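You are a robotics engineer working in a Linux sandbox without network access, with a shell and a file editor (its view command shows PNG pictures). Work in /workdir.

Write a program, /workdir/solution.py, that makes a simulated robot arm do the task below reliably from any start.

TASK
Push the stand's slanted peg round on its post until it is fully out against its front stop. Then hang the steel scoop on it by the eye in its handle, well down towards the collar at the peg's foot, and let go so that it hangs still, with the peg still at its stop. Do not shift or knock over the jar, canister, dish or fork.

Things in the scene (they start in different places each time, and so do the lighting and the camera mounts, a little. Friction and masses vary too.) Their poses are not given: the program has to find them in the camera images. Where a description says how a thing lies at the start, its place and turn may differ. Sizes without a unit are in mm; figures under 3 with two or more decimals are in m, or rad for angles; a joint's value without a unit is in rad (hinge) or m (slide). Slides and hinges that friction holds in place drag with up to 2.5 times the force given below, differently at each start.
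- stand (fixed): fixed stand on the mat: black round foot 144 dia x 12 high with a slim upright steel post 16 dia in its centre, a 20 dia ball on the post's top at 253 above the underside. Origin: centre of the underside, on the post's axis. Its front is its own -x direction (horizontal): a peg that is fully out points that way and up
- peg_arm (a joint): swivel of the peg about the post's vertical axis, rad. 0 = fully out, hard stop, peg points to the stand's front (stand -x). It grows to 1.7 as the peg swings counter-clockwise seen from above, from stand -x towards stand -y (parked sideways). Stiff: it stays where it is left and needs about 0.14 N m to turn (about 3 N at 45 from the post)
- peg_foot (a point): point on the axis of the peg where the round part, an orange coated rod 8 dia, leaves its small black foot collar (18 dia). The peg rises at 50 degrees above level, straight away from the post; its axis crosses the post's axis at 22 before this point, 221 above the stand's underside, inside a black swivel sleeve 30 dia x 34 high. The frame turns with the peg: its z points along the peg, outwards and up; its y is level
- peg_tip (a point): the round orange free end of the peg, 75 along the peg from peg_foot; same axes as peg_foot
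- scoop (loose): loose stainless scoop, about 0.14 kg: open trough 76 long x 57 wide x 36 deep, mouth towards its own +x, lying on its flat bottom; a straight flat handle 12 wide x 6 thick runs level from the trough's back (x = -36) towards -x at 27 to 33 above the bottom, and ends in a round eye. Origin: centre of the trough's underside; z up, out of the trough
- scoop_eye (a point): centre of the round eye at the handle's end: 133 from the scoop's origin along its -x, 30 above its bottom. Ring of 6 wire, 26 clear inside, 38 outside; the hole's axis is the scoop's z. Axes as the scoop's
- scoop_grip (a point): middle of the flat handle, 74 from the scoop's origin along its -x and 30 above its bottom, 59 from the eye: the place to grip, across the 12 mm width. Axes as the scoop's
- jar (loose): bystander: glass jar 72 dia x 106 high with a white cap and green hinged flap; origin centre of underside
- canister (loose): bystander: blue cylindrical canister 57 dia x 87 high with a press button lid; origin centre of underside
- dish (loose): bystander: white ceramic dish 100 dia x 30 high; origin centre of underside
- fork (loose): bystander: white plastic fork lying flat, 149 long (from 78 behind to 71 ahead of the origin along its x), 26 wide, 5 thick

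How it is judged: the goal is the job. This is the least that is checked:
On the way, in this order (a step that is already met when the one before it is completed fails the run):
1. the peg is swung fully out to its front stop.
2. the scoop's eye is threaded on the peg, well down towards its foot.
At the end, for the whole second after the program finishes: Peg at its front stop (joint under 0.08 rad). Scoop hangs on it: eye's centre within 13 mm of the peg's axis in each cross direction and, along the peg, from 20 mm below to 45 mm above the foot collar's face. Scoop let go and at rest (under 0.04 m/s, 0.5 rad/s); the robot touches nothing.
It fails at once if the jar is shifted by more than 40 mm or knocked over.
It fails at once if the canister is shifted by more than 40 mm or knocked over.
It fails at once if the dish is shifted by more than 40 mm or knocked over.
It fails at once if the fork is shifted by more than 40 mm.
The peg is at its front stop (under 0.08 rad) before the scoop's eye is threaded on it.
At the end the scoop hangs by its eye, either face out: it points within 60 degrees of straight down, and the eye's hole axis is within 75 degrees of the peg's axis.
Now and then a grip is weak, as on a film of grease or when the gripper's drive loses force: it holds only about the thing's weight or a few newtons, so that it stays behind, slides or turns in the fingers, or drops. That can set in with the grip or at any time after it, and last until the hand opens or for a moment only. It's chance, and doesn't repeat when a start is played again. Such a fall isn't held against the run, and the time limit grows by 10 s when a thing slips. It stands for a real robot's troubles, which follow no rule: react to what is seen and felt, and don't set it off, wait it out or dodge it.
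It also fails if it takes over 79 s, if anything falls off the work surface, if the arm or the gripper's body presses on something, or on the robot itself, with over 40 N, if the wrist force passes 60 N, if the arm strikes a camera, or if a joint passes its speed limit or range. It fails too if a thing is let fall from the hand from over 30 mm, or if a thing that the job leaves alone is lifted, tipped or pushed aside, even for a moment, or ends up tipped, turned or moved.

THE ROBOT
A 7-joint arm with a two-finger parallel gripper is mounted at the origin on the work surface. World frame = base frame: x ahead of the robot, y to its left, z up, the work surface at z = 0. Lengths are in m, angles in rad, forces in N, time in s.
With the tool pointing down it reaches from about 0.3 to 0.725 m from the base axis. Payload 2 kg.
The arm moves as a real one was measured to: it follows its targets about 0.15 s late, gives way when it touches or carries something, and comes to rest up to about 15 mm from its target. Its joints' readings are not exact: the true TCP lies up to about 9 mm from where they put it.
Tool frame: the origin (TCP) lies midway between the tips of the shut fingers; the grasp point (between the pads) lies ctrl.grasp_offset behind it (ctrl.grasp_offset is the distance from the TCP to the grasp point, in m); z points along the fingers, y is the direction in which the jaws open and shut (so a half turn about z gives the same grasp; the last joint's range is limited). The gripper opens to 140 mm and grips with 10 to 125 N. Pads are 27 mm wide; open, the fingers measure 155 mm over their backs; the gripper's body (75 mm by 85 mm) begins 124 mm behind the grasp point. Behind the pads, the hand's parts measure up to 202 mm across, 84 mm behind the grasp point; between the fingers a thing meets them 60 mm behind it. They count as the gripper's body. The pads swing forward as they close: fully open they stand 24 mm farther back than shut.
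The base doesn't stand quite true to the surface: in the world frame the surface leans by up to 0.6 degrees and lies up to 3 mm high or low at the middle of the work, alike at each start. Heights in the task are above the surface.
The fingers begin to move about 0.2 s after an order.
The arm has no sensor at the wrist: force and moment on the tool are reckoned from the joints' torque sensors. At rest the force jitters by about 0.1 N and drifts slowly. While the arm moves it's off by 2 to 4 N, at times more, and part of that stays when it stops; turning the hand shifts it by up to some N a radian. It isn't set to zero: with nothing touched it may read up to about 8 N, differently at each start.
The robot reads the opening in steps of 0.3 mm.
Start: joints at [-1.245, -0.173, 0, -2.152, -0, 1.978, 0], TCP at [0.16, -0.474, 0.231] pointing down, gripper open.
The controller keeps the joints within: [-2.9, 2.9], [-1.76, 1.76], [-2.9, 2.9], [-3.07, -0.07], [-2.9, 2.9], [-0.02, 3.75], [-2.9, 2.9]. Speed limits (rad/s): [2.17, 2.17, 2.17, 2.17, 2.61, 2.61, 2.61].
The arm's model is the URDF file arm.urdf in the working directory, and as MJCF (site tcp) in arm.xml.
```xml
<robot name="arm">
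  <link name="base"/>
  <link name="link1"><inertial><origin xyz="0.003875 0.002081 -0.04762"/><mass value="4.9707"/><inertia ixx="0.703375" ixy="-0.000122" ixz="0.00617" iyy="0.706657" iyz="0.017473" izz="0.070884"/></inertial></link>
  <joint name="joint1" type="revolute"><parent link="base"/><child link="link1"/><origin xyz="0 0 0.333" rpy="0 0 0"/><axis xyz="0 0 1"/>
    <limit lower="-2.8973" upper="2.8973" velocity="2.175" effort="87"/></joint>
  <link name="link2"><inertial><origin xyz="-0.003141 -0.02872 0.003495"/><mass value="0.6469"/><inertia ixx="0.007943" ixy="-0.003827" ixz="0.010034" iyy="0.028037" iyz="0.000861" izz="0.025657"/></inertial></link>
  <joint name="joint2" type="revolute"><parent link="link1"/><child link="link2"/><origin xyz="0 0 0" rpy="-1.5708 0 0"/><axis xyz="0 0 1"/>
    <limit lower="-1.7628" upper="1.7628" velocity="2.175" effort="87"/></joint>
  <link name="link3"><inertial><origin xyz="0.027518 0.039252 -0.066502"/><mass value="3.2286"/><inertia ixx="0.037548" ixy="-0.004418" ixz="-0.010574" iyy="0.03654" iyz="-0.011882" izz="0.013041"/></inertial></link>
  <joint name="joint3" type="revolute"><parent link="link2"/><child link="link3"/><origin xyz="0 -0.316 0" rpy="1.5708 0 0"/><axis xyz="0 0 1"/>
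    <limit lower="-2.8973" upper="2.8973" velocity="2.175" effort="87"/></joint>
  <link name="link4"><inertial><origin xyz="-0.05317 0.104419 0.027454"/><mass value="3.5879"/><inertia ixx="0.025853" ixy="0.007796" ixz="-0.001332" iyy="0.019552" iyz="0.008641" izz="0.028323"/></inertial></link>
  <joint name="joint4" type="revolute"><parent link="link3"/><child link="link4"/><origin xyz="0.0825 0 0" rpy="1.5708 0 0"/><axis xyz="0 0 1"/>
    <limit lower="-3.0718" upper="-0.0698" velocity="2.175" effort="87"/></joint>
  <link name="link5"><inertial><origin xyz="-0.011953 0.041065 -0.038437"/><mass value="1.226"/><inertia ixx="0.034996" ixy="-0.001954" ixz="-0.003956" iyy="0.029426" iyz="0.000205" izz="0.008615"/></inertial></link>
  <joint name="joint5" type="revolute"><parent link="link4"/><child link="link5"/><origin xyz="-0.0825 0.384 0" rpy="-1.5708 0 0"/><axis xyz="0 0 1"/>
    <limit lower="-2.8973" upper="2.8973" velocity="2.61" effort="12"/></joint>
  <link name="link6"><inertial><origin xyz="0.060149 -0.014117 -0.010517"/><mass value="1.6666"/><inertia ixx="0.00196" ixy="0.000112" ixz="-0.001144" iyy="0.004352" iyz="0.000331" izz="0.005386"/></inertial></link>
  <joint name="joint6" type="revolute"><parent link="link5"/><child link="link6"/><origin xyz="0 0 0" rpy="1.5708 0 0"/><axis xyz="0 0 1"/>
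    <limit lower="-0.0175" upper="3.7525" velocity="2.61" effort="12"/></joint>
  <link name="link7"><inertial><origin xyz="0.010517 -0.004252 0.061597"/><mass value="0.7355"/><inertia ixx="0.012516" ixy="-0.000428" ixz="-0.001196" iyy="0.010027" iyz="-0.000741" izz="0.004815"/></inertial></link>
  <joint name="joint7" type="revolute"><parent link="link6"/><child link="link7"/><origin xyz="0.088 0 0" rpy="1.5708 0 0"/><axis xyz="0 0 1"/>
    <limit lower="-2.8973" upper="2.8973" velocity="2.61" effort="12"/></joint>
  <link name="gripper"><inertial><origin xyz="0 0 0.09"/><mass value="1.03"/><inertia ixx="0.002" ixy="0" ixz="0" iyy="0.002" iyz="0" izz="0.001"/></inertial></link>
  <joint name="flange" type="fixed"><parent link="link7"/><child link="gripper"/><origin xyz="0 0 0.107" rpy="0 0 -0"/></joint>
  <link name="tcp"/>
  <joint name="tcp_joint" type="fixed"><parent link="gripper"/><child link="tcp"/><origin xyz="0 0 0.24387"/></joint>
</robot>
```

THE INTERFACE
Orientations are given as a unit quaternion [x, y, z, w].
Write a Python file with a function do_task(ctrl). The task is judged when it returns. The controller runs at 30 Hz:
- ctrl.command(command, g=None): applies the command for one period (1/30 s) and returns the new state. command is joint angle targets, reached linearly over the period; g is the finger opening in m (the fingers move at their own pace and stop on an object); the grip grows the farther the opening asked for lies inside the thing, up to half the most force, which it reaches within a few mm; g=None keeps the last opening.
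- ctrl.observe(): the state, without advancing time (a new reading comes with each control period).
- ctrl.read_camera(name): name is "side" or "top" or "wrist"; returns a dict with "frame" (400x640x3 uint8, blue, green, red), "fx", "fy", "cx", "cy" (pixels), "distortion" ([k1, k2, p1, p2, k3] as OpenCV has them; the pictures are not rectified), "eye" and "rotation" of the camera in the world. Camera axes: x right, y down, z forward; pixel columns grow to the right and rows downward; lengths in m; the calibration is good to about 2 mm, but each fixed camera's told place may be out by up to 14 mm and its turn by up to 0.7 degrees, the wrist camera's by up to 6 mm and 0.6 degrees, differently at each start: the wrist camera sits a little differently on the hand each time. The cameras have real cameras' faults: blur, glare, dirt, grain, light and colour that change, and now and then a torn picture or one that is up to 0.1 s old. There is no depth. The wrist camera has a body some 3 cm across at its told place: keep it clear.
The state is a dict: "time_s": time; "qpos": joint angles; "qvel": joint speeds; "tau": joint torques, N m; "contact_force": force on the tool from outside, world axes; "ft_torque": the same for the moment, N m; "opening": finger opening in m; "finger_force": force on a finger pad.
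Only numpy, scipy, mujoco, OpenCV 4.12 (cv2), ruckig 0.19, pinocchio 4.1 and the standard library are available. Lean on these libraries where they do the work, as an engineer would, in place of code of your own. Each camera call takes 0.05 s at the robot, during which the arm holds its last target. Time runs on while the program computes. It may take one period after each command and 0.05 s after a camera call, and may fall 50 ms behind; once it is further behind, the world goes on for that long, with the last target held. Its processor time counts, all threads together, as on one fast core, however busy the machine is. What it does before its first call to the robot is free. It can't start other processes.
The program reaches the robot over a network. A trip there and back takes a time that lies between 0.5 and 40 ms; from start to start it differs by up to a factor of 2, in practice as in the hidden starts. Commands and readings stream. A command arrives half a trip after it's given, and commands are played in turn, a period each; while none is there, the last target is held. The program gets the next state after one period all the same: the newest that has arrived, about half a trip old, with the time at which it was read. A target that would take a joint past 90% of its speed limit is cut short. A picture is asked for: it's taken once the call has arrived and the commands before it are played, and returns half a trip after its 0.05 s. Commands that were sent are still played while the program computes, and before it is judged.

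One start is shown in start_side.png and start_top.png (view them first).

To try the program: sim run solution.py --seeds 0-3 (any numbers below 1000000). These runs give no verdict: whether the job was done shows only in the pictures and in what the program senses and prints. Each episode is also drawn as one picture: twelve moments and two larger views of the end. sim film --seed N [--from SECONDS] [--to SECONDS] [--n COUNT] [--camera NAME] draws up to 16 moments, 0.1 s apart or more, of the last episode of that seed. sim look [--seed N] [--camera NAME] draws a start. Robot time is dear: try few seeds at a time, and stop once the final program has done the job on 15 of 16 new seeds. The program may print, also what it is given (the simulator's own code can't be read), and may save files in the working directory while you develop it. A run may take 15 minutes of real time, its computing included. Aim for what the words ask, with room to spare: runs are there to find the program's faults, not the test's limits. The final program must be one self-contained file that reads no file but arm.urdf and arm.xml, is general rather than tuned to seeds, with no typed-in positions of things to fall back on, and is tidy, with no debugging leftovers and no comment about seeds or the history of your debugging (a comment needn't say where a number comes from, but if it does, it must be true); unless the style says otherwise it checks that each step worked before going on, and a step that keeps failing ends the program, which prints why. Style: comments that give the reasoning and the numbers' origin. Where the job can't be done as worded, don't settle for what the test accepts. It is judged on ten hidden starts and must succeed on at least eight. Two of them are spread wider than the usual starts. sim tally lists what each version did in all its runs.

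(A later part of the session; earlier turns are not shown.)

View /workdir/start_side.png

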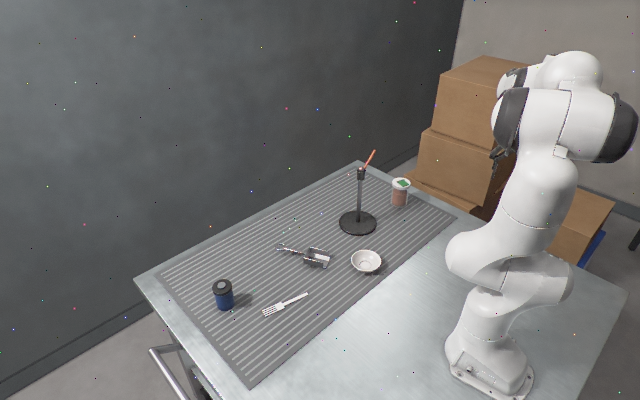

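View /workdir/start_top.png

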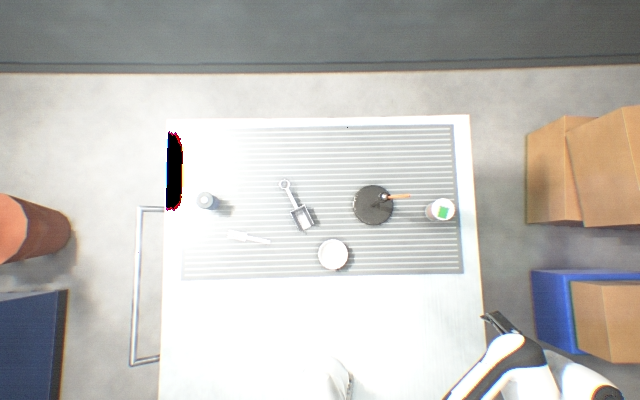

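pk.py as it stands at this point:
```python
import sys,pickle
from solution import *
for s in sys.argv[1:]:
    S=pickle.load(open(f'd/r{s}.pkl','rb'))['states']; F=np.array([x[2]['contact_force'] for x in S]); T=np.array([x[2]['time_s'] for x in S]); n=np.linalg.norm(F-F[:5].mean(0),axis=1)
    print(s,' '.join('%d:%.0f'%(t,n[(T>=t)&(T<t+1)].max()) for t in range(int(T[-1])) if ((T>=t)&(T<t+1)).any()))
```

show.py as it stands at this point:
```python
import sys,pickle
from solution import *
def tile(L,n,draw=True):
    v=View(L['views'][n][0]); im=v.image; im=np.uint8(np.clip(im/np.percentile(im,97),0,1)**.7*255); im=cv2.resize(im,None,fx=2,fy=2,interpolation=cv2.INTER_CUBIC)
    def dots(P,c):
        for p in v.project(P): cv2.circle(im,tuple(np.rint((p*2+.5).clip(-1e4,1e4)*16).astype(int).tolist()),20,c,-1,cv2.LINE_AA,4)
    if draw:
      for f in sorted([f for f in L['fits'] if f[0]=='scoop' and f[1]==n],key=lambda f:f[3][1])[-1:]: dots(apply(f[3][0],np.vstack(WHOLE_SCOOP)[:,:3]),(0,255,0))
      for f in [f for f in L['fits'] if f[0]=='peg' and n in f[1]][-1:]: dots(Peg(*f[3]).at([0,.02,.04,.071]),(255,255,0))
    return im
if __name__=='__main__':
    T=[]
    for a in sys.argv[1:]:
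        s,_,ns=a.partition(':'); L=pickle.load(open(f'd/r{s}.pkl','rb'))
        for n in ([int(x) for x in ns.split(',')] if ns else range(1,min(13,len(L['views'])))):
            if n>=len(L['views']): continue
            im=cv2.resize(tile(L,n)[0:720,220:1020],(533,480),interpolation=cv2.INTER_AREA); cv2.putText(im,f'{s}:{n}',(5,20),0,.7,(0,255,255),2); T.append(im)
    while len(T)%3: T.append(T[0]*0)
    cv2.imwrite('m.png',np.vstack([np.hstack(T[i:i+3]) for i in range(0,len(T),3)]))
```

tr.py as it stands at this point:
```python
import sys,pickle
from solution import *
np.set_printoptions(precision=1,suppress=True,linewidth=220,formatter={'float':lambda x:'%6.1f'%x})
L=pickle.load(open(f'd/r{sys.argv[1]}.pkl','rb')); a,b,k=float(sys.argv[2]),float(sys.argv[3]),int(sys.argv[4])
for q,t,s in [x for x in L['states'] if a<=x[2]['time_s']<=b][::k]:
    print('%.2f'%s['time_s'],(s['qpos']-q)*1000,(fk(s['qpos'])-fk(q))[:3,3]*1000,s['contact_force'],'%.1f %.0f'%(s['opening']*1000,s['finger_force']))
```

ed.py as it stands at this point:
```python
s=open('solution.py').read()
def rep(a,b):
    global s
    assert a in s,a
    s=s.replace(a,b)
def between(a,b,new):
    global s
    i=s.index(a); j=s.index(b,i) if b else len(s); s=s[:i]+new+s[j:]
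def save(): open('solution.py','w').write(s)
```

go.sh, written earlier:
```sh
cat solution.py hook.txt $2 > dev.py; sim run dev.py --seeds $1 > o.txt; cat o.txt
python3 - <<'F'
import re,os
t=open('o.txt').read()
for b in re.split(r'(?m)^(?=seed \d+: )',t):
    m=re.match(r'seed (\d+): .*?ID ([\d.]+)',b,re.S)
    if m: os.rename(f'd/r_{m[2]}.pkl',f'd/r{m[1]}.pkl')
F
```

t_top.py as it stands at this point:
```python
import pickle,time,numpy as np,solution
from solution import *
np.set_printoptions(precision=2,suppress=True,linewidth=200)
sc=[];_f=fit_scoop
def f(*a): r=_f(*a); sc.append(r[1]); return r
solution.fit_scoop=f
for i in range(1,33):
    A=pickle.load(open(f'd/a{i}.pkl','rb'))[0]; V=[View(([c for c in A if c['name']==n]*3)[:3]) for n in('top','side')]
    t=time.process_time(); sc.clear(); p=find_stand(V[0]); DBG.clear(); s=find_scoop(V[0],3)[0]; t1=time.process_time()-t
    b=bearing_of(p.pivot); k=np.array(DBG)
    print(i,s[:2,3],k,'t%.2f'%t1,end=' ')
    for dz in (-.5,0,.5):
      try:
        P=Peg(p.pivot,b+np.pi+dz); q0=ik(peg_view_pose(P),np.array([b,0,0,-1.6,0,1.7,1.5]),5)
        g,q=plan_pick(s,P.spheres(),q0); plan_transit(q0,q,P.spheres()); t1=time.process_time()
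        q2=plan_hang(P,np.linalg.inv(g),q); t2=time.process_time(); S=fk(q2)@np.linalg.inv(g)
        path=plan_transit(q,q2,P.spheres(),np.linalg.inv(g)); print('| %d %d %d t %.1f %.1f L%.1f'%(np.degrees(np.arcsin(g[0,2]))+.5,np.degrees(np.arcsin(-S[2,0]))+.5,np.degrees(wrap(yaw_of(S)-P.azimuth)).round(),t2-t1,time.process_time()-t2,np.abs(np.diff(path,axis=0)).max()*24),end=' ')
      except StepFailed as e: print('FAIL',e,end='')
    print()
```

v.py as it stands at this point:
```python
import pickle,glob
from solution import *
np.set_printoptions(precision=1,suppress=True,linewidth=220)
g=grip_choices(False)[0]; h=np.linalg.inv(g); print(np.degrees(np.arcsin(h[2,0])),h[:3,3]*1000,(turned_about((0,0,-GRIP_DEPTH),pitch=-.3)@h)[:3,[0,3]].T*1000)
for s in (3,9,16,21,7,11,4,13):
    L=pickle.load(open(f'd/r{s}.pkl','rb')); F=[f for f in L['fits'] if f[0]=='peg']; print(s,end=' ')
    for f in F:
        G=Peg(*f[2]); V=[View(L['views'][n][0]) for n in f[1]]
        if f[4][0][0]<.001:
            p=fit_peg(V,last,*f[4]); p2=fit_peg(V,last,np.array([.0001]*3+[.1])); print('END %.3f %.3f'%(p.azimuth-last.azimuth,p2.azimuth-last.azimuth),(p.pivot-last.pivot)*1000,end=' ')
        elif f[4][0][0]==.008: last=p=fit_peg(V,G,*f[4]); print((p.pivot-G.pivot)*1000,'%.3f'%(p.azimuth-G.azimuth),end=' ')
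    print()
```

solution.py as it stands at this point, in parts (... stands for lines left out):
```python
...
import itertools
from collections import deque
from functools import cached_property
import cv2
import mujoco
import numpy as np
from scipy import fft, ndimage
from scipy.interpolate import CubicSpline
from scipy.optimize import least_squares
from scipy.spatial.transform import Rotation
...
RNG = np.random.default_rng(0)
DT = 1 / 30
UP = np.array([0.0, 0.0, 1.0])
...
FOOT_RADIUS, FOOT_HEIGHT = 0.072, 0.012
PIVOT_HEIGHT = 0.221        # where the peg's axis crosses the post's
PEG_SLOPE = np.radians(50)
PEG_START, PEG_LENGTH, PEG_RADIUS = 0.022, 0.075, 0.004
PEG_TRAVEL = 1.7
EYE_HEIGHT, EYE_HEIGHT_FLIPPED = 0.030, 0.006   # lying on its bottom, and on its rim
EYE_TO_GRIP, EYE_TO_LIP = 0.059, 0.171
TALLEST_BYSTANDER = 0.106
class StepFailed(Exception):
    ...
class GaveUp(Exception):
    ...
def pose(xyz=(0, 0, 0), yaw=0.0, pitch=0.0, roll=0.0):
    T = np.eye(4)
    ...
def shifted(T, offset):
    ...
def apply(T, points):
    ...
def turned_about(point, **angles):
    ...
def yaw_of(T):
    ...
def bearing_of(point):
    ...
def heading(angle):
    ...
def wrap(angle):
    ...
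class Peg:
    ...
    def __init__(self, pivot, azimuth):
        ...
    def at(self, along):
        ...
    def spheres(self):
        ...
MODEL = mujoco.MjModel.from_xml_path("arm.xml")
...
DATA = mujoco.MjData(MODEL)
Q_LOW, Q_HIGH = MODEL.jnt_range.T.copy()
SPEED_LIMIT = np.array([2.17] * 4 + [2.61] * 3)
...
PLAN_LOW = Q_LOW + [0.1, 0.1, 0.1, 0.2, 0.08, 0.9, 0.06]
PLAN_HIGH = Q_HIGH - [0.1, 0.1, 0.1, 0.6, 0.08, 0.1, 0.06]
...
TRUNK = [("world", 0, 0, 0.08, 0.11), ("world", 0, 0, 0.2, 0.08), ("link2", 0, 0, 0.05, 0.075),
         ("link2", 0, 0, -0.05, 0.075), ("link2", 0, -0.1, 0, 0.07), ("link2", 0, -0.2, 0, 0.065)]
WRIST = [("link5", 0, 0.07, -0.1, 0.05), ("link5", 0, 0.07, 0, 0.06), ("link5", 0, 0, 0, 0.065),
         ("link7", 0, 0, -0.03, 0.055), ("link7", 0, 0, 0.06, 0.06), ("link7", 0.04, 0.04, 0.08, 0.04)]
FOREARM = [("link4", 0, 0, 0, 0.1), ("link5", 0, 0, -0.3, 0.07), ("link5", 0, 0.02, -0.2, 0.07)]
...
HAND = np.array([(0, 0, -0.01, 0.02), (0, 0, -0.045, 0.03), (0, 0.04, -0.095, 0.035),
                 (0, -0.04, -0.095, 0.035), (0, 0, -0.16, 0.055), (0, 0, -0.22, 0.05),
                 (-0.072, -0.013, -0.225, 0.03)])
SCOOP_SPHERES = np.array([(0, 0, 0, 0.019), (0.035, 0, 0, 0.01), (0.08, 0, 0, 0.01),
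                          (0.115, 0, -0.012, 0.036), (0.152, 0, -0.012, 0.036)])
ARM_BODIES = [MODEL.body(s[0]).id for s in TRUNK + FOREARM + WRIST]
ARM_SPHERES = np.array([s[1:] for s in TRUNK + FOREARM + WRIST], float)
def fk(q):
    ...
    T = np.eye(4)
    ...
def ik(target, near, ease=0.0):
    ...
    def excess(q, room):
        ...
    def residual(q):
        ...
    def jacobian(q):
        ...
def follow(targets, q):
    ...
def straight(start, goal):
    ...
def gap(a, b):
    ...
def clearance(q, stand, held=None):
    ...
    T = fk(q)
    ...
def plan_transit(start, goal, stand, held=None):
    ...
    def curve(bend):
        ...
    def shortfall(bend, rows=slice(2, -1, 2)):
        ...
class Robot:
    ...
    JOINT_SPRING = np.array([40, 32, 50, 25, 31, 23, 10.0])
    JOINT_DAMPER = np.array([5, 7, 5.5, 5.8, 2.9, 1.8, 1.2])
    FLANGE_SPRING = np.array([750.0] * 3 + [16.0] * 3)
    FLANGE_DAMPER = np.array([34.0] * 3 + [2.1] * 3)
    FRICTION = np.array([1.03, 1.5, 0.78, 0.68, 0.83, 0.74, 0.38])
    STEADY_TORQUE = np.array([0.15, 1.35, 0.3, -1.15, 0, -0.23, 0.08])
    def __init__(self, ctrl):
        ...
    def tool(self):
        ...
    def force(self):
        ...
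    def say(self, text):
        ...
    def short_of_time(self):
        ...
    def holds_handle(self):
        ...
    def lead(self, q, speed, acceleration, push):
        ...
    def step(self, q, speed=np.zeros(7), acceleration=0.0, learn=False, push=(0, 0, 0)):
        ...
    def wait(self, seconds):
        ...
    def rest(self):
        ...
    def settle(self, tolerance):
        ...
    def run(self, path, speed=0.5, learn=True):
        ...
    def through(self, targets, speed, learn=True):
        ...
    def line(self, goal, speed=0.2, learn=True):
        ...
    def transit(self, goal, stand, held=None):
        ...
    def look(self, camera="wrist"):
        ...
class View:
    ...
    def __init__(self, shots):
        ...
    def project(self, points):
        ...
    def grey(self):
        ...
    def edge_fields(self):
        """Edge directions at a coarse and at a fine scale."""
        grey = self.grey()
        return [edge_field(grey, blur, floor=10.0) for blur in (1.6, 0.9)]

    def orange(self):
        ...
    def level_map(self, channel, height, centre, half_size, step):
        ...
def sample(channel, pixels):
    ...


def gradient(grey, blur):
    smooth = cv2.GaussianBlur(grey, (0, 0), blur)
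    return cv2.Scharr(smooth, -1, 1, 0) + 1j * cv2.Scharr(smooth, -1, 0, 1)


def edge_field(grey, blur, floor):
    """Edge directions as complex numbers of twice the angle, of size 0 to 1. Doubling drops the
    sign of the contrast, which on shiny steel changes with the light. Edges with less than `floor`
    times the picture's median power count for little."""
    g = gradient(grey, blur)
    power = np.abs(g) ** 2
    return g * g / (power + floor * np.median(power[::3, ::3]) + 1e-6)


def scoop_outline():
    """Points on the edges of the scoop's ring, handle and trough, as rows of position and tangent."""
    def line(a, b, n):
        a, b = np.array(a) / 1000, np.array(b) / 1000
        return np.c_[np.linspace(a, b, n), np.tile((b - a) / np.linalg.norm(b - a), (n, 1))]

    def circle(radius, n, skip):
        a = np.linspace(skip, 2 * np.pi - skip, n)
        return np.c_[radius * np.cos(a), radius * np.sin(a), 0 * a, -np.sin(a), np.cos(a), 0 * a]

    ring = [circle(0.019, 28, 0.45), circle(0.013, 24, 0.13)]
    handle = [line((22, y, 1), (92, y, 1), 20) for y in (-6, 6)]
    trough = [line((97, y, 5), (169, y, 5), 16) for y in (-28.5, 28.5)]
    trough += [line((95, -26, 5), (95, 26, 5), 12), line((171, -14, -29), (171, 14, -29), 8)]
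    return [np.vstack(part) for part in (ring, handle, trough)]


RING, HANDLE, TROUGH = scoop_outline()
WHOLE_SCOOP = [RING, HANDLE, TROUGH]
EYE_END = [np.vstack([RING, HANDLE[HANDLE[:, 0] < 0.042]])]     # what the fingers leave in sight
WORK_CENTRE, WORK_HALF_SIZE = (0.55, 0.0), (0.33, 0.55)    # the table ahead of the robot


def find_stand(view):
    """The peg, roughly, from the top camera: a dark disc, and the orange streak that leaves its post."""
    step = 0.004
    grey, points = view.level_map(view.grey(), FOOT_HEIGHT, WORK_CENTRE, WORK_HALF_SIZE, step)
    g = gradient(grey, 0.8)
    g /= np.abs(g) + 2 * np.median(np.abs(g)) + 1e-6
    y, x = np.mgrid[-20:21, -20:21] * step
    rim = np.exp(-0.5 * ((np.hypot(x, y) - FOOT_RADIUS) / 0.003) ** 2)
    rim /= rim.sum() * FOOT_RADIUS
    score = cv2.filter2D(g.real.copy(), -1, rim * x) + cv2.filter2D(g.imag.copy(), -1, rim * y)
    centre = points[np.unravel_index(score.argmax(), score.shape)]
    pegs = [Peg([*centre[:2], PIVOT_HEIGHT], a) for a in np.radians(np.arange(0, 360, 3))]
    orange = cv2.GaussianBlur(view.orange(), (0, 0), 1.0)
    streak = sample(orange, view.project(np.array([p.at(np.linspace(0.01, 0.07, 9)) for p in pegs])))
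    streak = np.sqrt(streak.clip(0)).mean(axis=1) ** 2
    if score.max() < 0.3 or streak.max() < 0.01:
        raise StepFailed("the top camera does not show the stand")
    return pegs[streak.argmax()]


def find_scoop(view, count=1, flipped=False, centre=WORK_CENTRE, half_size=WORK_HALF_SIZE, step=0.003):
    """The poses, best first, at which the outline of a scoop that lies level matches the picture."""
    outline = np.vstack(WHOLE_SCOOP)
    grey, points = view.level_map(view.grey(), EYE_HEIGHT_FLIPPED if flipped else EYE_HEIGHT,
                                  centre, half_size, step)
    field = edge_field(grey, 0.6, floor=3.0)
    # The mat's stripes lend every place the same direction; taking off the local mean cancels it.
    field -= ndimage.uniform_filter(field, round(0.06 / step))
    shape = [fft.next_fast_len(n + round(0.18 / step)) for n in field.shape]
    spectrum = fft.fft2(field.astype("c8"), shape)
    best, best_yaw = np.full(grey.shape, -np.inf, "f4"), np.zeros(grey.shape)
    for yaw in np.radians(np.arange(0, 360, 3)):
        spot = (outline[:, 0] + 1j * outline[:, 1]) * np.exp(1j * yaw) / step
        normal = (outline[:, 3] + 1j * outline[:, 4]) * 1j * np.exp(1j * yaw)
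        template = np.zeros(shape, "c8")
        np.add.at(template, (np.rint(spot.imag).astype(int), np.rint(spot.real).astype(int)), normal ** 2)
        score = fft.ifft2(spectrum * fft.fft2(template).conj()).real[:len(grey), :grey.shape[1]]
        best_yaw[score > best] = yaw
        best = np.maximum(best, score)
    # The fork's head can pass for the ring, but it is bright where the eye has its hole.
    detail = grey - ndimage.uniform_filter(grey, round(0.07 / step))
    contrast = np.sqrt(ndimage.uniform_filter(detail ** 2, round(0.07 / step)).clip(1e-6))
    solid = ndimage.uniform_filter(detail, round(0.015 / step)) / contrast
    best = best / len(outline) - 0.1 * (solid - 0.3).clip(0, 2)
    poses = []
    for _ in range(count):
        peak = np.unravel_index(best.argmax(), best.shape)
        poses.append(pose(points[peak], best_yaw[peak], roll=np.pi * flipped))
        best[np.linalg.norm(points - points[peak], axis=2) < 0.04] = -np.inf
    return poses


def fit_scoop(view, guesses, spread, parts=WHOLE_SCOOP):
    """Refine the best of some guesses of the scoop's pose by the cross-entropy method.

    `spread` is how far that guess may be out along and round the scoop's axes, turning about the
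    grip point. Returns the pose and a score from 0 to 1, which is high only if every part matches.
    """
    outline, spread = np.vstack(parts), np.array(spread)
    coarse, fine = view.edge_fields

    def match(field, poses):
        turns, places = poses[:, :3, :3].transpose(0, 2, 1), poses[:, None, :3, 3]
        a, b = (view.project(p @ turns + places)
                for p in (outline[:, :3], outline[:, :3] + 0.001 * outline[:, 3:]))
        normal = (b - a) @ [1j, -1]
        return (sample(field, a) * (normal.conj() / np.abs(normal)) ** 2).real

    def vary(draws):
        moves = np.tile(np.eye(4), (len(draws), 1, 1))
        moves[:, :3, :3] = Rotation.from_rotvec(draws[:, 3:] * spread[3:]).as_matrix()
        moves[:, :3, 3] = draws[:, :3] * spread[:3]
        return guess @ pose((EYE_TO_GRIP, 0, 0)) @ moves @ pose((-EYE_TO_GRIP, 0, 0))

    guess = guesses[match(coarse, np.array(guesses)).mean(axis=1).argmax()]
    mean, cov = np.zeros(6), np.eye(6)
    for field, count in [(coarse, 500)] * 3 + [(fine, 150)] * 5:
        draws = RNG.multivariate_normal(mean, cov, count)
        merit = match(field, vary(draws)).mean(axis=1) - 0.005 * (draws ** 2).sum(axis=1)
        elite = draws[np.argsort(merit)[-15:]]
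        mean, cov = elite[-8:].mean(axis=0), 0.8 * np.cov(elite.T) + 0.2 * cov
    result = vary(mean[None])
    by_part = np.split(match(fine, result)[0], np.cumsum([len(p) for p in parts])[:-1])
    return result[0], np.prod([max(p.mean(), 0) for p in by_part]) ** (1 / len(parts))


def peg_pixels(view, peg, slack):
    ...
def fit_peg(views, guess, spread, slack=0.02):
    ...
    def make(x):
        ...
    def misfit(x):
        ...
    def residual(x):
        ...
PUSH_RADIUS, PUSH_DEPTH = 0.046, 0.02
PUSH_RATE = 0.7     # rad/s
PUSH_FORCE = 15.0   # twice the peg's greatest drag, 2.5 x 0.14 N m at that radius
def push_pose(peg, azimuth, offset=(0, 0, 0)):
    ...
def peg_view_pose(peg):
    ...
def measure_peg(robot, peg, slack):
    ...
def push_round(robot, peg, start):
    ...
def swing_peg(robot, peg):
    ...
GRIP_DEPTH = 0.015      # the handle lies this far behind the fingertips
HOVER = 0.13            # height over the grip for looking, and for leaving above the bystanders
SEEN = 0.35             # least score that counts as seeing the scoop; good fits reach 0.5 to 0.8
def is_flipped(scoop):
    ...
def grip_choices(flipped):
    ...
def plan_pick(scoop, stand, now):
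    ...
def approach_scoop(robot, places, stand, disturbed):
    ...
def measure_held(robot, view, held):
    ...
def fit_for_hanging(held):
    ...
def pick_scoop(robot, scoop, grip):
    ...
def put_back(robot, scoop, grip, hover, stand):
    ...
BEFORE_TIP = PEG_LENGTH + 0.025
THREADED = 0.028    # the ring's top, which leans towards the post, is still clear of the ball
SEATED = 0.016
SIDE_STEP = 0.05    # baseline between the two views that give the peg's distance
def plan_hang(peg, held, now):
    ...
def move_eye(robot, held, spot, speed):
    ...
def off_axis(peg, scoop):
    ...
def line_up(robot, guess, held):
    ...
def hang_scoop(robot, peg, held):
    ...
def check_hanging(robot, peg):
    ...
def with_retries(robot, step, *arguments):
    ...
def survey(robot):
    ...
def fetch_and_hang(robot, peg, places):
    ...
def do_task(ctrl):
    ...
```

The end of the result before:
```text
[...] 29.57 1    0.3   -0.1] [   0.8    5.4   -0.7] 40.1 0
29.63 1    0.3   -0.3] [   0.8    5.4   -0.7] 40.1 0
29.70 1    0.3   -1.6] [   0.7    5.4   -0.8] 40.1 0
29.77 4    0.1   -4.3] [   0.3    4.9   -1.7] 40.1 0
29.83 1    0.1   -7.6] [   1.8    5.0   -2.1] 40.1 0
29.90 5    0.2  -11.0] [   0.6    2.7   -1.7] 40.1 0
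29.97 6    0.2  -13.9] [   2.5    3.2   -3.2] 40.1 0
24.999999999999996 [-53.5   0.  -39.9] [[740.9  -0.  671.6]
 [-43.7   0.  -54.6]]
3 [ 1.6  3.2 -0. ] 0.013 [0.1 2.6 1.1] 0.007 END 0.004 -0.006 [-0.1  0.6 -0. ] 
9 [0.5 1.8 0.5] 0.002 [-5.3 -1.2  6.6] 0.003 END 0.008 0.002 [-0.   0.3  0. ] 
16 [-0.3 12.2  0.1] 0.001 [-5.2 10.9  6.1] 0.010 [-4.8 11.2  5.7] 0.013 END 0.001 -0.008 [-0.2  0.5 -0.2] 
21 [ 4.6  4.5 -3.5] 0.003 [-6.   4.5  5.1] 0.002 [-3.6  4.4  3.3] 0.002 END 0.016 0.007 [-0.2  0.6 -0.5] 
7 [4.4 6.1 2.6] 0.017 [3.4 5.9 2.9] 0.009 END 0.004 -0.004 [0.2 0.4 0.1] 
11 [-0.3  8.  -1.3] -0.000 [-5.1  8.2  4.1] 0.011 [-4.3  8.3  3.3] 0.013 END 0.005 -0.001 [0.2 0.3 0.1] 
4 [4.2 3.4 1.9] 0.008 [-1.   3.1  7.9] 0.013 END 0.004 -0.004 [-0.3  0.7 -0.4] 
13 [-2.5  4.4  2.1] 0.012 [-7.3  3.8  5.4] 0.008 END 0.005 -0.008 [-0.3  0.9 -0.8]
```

```bash
cd /workdir; (cat fault.txt; echo "START,LEN,G=1.3,99,0.0117") > fA.txt
cat > fC.txt <<'E'

_hang=hang_scoop;_once=[]
def hang_scoop(robot,peg,held):
    if _once: return _hang(robot,peg,held)
    _once.append(1)
    T=pose((.62,.04,.21),np.radians(110),np.radians(112))@np.linalg.inv(held)
    Q=[ik(T,np.array([a,.3,b,-2,c,2,d]),5) for a in (0,.6) for b in(-.5,.5) for c in(-1.5,1.5) for d in(-1.5,1.5)]
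    Q=[q for q in Q if q is not None]; q=max(Q,key=lambda q:min(clearance(q,peg.spheres())[0],.05)+clearance(q,peg.spheres())[1]-.005*abs(q-robot.q).max())
    robot.transit(q,peg.spheres(),held); robot.opening=.04; robot.wait(.8); robot.line(shifted(fk(robot.q),.1*UP))
    raise StepFailed('test drop')
E
bash go.sh 14 fA.txt; bash go.sh 24 fC.txt; python3 pk.py 14 24; python3 show.py 14:4,5,6,7,8,9 24:5,6,7,8,10,12
```

View /workdir/m.png

```text
seed 14: ran (31.98 s, 0.61 s of it while the program computed)
  peaks (forces smoothed over 0.04 s; joint_speed as a share of its limit): {'wrist_N': 24.41, 'joint_speed': 0.65}
  printed:
     10.9 s: peg swung 1.28 rad to its stop
     17.0 s: scoop lifted
     25.1 s: eye threaded
     28.4 s: scoop hangs still, its eye -2 mm from the collar
     30.7 s: done
    P1:[  6 -21   0] -0.122 P2:[ 0 -6  1] -0.004 s3:0.59 s4:0.59 s4:0.53 s5:0.77 s5:0.77 P5:[-1  9 -1] 0.006 s6:0.65 s6:0.65 P6:[-6  6  5] 0.020 s7:0.68 s7:0.68 P7:[-5  6  4] 0.021 s8:0.65 s8:0.65 s9:0.64 s10:0.64 P10:[0 0 0] 0.007
    ID 471.5641
seed 14 drawn, picture: /workdir/pics/film_49_14.png
1 run
seed 24: ran (69.86 s, 3.24 s of it while the program computed)
  peaks (forces smoothed over 0.04 s; joint_speed as a share of its limit): {'wrist_N': 23.89, 'joint_speed': 0.65}
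  printed:
      9.9 s: peg swung 0.83 rad to its stop
     18.3 s: the grip did not hold
     22.8 s: scoop lifted
     27.7 s: test drop
     46.4 s: the wrist camera finds no scoop within reach
     68.1 s: the wrist camera finds no scoop within reach
     68.1 s: gave up: no time is left for another try
    P1:[  5 -24   1] -0.133 P2:[0 5 0] 0.022 s3:0.71 s5:0.72 s5:0.58 s6:0.61 s6:0.53 s8:0.33 s8:0.35 s9:0.37 s9:0.27 s10:0.26 s10:0.34 s12:0.36 s12:0.35 s13:0.40 s13:0.34 s14:0.38 s14:0.36 s15:0.44 s15:0.33
    ID 459.8158
seed 24 drawn, picture: /workdir/pics/film_50_24.png
1 run
14 0:4 1:4 2:4 3:4 4:3 5:7 6:7 7:19 8:24 9:5 10:4 11:4 12:5 13:4 14:4 15:4 16:5 17:4 18:5 19:4 20:5 21:4 22:4 23:3 24:4 25:4 26:3 27:5 28:2 29:2
24 0:6 1:8 2:5 3:3 4:5 5:7 6:17 7:24 8:5 9:5 10:4 11:5 12:5 13:5 14:4 15:5 16:3 17:5 18:6 19:4 20:4 21:4 22:7 23:5 24:5 25:6 26:4 27:5 28:5 29:5 30:4 31:4 32:4 33:3 34:5 35:4 36:4 37:4 38:5 39:4 40:4 41:2 42:4 43:4 44:4 45:5 46:3 47:5 48:4 49:3 50:5 51:5 52:4 53:4 54:5 55:5 56:3 57:3 58:3 59:5 60:5 61:5 62:4 63:3 64:6 65:4 66:4 67:4
```

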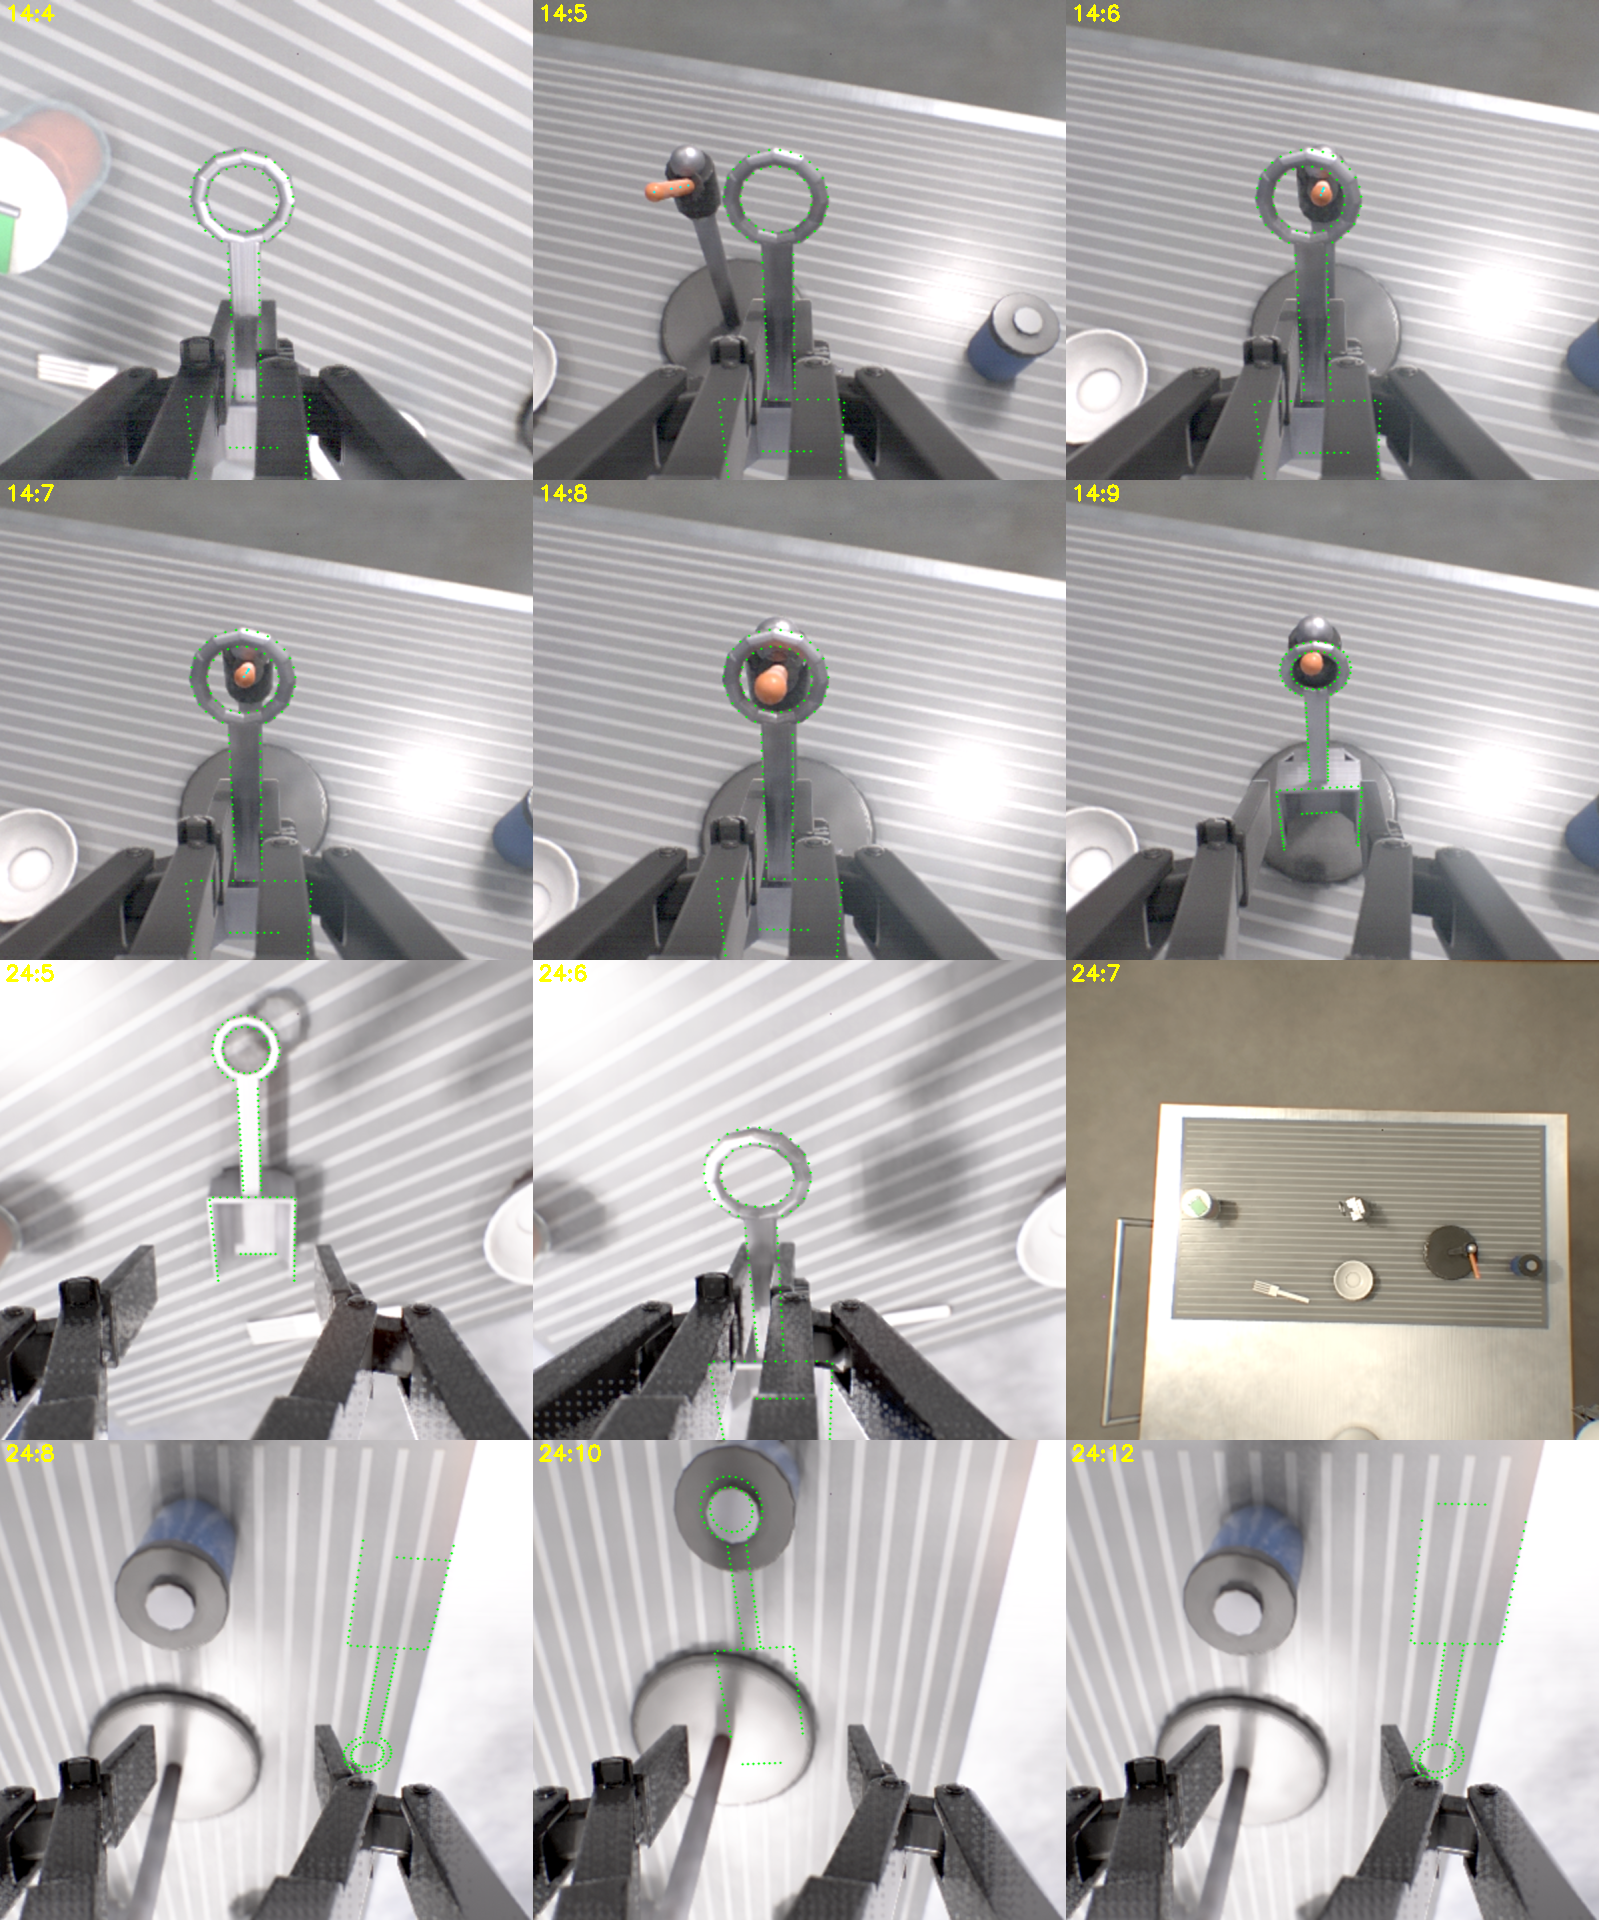

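```bash
cd /workdir; python3 tr.py 14 17 19 12 | cut -c1-6,64-; python3 tr.py 24 15.8 18.3 3 | cut -c1-6,64-; python3 - <<'E'
from ed import *
rep('''        """Edge directions at a coarse and at a fine scale."""
        grey = self.grey()
        return [edge_field(grey, blur, floor=10.0) for blur in (1.6, 0.9)]''','''        """Edge directions at a coarse and at a fine scale."""
        grey = self.grey()
        return [edge_field(grey, blur, 10.0, 81) for blur in (1.6, 0.9)]''')
between('def edge_field(','def scoop_outline','''def edge_field(grey, blur, floor, window):
    """Edge directions as complex numbers of twice the angle, of size 0 to about 1.

    Doubling drops the sign of the contrast, which on shiny steel changes with the light. Edges with
    less than `floor` times the picture's median power count for little. The mat's stripes lend
    every place the same direction; taking off the mean over `window` pixels cancels that.
    """
    g = gradient(grey, blur)
    power = np.abs(g) ** 2
    field = g * g / (power + floor * np.median(power[::3, ::3]) + 1e-6)
    return field - ndimage.uniform_filter(field, window)


''')
between('    field = edge_field(grey, 0.6','    shape = [','    field = edge_field(grey, 0.6, 3.0, round(0.06 / step))\n')
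between('def find_stand','def find_scoop','''def peaks(score, points, count):
    """Indices of the highest places of a level map, 40 mm or more apart."""
    score, found = score.copy(), []
    for _ in range(count):
        found.append(np.unravel_index(score.argmax(), score.shape))
        score[np.linalg.norm(points - points[found[-1]], axis=2) < 0.04] = -np.inf
    return found


def find_stand(view):
    """The peg, roughly, from the top camera: a disc of the foot's size with an orange streak
    leaving its post. The black foot can glare white, so either contrast will do."""
    step = 0.004
    grey, points = view.level_map(view.grey(), FOOT_HEIGHT, WORK_CENTRE, WORK_HALF_SIZE, step)
    g = gradient(grey, 0.8)
    g /= np.abs(g) + 2 * np.median(np.abs(g)) + 1e-6
    y, x = np.mgrid[-20:21, -20:21] * step
    rim = np.exp(-0.5 * ((np.hypot(x, y) - FOOT_RADIUS) / 0.003) ** 2)
    rim /= rim.sum() * FOOT_RADIUS
    disc = np.abs(cv2.filter2D(g.real.copy(), -1, rim * x) + cv2.filter2D(g.imag.copy(), -1, rim * y))
    orange = cv2.GaussianBlur(view.orange(), (0, 0), 1.0)
    pegs = [Peg((0, 0, PIVOT_HEIGHT), a) for a in np.radians(np.arange(0, 360, 3))]
    rods = np.array([peg.at(np.linspace(0.01, 0.07, 9)) for peg in pegs])
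    rated = []
    for peak in peaks(disc, points, 6):
        centre = points[peak] * [1, 1, 0]
        streak = np.sqrt(sample(orange, view.project(centre + rods)).clip(0)).mean(axis=1)
        rated.append((disc[peak] ** 2 * streak.max(), centre, pegs[streak.argmax()]))
    rating, centre, peg = max(rated, key=lambda r: r[0])
    DBG=sorted(r[0] for r in rated); print(np.round(DBG[-2:],3),centre,end=' ')
    if rating < 0.01:
        raise StepFailed("the top camera does not show the stand")
    return Peg(centre + peg.pivot, peg.azimuth)


''')
between('    poses = []\n','def fit_scoop','''    return [pose(points[peak], best_yaw[peak], roll=np.pi * flipped) for peak in peaks(best, points, count)]


''')
save()
E
cat > v.py <<'E'
import pickle,glob
from solution import *
np.set_printoptions(precision=3,suppress=True,linewidth=220)
for i in range(1,33):
    A=pickle.load(open(f'd/a{i}.pkl','rb'))[0]; find_stand(View(([c for c in A if c['name']=='top']*3)[:3])); i%3 or print()
print()
for s in (3,9,16,21,7,11,4,13,14,24):
    L=pickle.load(open(f'd/r{s}.pkl','rb')); print(s,end=' ')
    for f in L['fits']:
        if f[0]!='scoop': continue
        sp=f[4][0]; parts=[RING,HANDLE] if sp[3]==.1 else EYE_END if sp[1]==.004 else WHOLE_SCOOP
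        if sp[:2]==(.002,.004): continue
        r=fit_scoop(View(L['views'][f[1]][0]),[f[3][0]],sp,parts); print('%s%.2f>%.2f(%.0f)'%('EHW'[len(parts)-1],f[3][1],r[1],np.linalg.norm((r[0]-f[3][0])[:3,3])*1000),end=' ')
    print()
E
python3 v.py
```

```text
17.00 5    1.0   -1.5] [   2.1   -0.6   -1.0] 8.8 63
17.77 9   -4.8    0.2] [   0.8    1.5   -2.6] 11.9 5
18.18 6   -5.4   -2.5] [   1.3   -0.2   -1.4] 11.9 5
18.57 2   15.9  -14.5] [  -1.0    2.8   -3.1] 11.9 5
18.98 2   36.2  -19.4] [   2.3    2.2   -2.5] 11.9 5
15.82 2   -0.0    5.7] [   3.3   -0.6    0.3] 40.1 0
15.93 3   -0.1    0.9] [   3.0   -0.1    0.4] 40.1 0
16.02 2   -0.2   -0.1] [   4.7    0.1    2.1] 40.1 0
16.12 2   -0.2   -0.1] [   4.0   -0.2    2.4] 40.1 0
16.23 2   -0.2   -0.1] [   3.6   -1.0    1.9] 40.1 0
16.32 2   -0.2   -0.1] [   3.9   -0.9    0.6] 30.0 0
16.43 2   -0.2   -0.1] [   3.9    1.6    1.7] 9.4 63
16.52 1   -0.2   -0.1] [   3.8   -0.4    1.7] 9.4 63
16.62 1   -0.2   -0.1] [   3.8   -0.5    0.9] 9.4 63
16.73 1   -0.2   -0.1] [   3.3   -0.5    0.5] 11.0 26
16.82 1   -0.2   -0.1] [   3.6   -0.4    0.5] 11.0 25
16.93 1   -0.2   -0.0] [   3.4   -0.1    0.5] 11.0 25
17.02 1   -0.2   -0.1] [   3.6   -0.1    0.8] 21.0 0
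17.12 1   -0.2   -0.1] [   3.9   -0.1    0.6] 39.8 0
17.23 1   -0.2   -0.1] [   4.2   -0.1    0.6] 40.1 0
17.32 1   -0.2   -0.5] [   3.7   -0.4    0.7] 40.1 0
17.43 2   -0.1   -5.7] [   3.8   -0.8   -1.1] 40.1 0
17.52 1    0.7  -14.1] [   2.9    1.4   -3.2] 40.1 0
17.62 6    1.2  -21.3] [   3.4    0.6   -2.8] 40.1 0
17.73 8    1.2  -24.6] [   4.4    1.0   -1.0] 40.1 0
17.82 9    1.2  -23.2] [   4.1    0.3    0.5] 40.1 0
17.93 8    1.0  -17.8] [   3.4   -0.7    1.0] 40.1 0
18.02 8    1.0  -10.1] [   2.9    1.4    0.9] 40.1 0
18.12 7    1.1   -3.1] [   3.4    1.2    1.1] 40.1 0
18.23 3    1.3   -0.6] [   3.7    1.6   -0.7] 40.1 0
[0.011 0.156] [ 0.632 -0.11   0.   ] [0.01  0.105] [0.672 0.178 0.   ] [0.016 0.16 ] [ 0.516 -0.114  0.   ] 
[0.011 0.151] [0.64 0.15 0.  ] [0.01  0.144] [ 0.632 -0.206  0.   ] [0.009 0.127] [0.576 0.15  0.   ] 
[0.009 0.12 ] [ 0.5   -0.094  0.   ] [0.019 0.185] [0.484 0.142 0.   ] [0.01  0.112] [ 0.52  -0.022  0.   ] 
[0.019 0.149] [0.548 0.114 0.   ] [0.009 0.077] [0.648 0.138 0.   ] [0.006 0.106] [ 0.556 -0.198  0.   ] 
[0.02  0.117] [ 0.616 -0.138  0.   ] [0.011 0.09 ] [ 0.536 -0.102  0.   ] [0.013 0.135] [0.532 0.146 0.   ] 
[0.008 0.113] [ 0.684 -0.074  0.   ] [0.01  0.116] [0.524 0.19  0.   ] [0.007 0.109] [ 0.66 -0.21  0.  ] 
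[0.008 0.099] [ 0.592 -0.086  0.   ] [0.012 0.094] [ 0.608 -0.142  0.   ] [0.012 0.088] [0.644 0.118 0.   ] 
[0.01  0.098] [ 0.664 -0.086  0.   ] [0.015 0.164] [0.584 0.198 0.   ] [0.016 0.161] [ 0.508 -0.222  0.   ] 
[0.014 0.131] [0.564 0.026 0.   ] [0.011 0.15 ] [0.6  0.19 0.  ] [0.007 0.101] [ 0.604 -0.198  0.   ] 
[0.009 0.158] [0.636 0.102 0.   ] [0.015 0.131] [0.448 0.166 0.   ] [0.009 0.157] [0.512 0.106 0.   ] 
[0.008 0.139] [ 0.668 -0.134  0.   ] [0.015 0.123] [ 0.696 -0.074  0.   ] 
3 W0.57>0.59(1) E0.63>0.66(1) E0.69>0.68(1) E0.60>0.60(0) E0.58>0.59(0) H0.62>0.64(2) H0.62>0.63(2) 
9 W0.70>0.69(2) E0.71>0.73(0) E0.70>0.74(0) E0.72>0.76(0) E0.64>0.69(0) H0.56>0.64(2) H0.55>0.63(2) 
16 W0.76>0.73(1) E0.73>0.72(0) E0.78>0.80(1) E0.74>0.76(0) E0.74>0.78(0) E0.68>0.72(1) H0.66>0.75(2) H0.66>0.75(2) 
21 W0.69>0.66(1) E0.78>0.79(0) E0.77>0.78(0) E0.68>0.70(0) E0.70>0.72(0) E0.59>0.62(1) H0.65>0.68(2) H0.65>0.69(3) 
7 W0.58>0.60(0) E0.66>0.69(2) E0.62>0.62(1) E0.68>0.69(0) E0.65>0.67(0) H0.60>0.61(3) H0.61>0.62(2) 
11 W0.79>0.76(1) E0.73>0.73(0) E0.66>0.69(0) E0.69>0.74(1) E0.71>0.76(0) E0.73>0.78(0) H0.54>0.61(2) H0.54>0.61(1) 
4 W0.75>0.76(0) E0.16>0.18(2) E0.16>0.18(2) W0.78>0.80(2) W0.69>0.68(2) W0.80>0.81(1) W0.65>0.64(3) E0.40>0.42(1) E0.56>0.57(0) E0.50>0.53(1) E0.54>0.57(3) H0.55>0.60(2) H0.55>0.60(2) 
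13 W0.68>0.69(1) E0.67>0.68(1) W0.77>0.75(0) W0.63>0.61(6) W0.78>0.80(3) W0.68>0.66(5) E0.70>0.71(2) E0.74>0.76(0) E0.79>0.81(0) E0.74>0.75(0) H0.68>0.76(1) H0.68>0.76(1) 
14 W0.59>0.60(2) E0.59>0.61(0) E0.77>0.78(0) E0.65>0.67(0) E0.68>0.70(0) E0.65>0.67(0) H0.64>0.69(2) H0.64>0.69(1) 
24 W0.71>0.70(0) W0.72>0.72(1) W0.58>0.60(10) E0.61>0.63(0) W0.33>0.29(0) W0.35>0.31(1) W0.37>0.32(1) W0.27>0.19(1) W0.26>0.26(1) W0.34>0.29(0) W0.36>0.32(1) W0.35>0.32(0) W0.40>0.34(3) W0.34>0.27(1) W0.38>0.35(2) W0.36>0.31(0) W0.44>0.39(0) W0.33>0.26(0)
```

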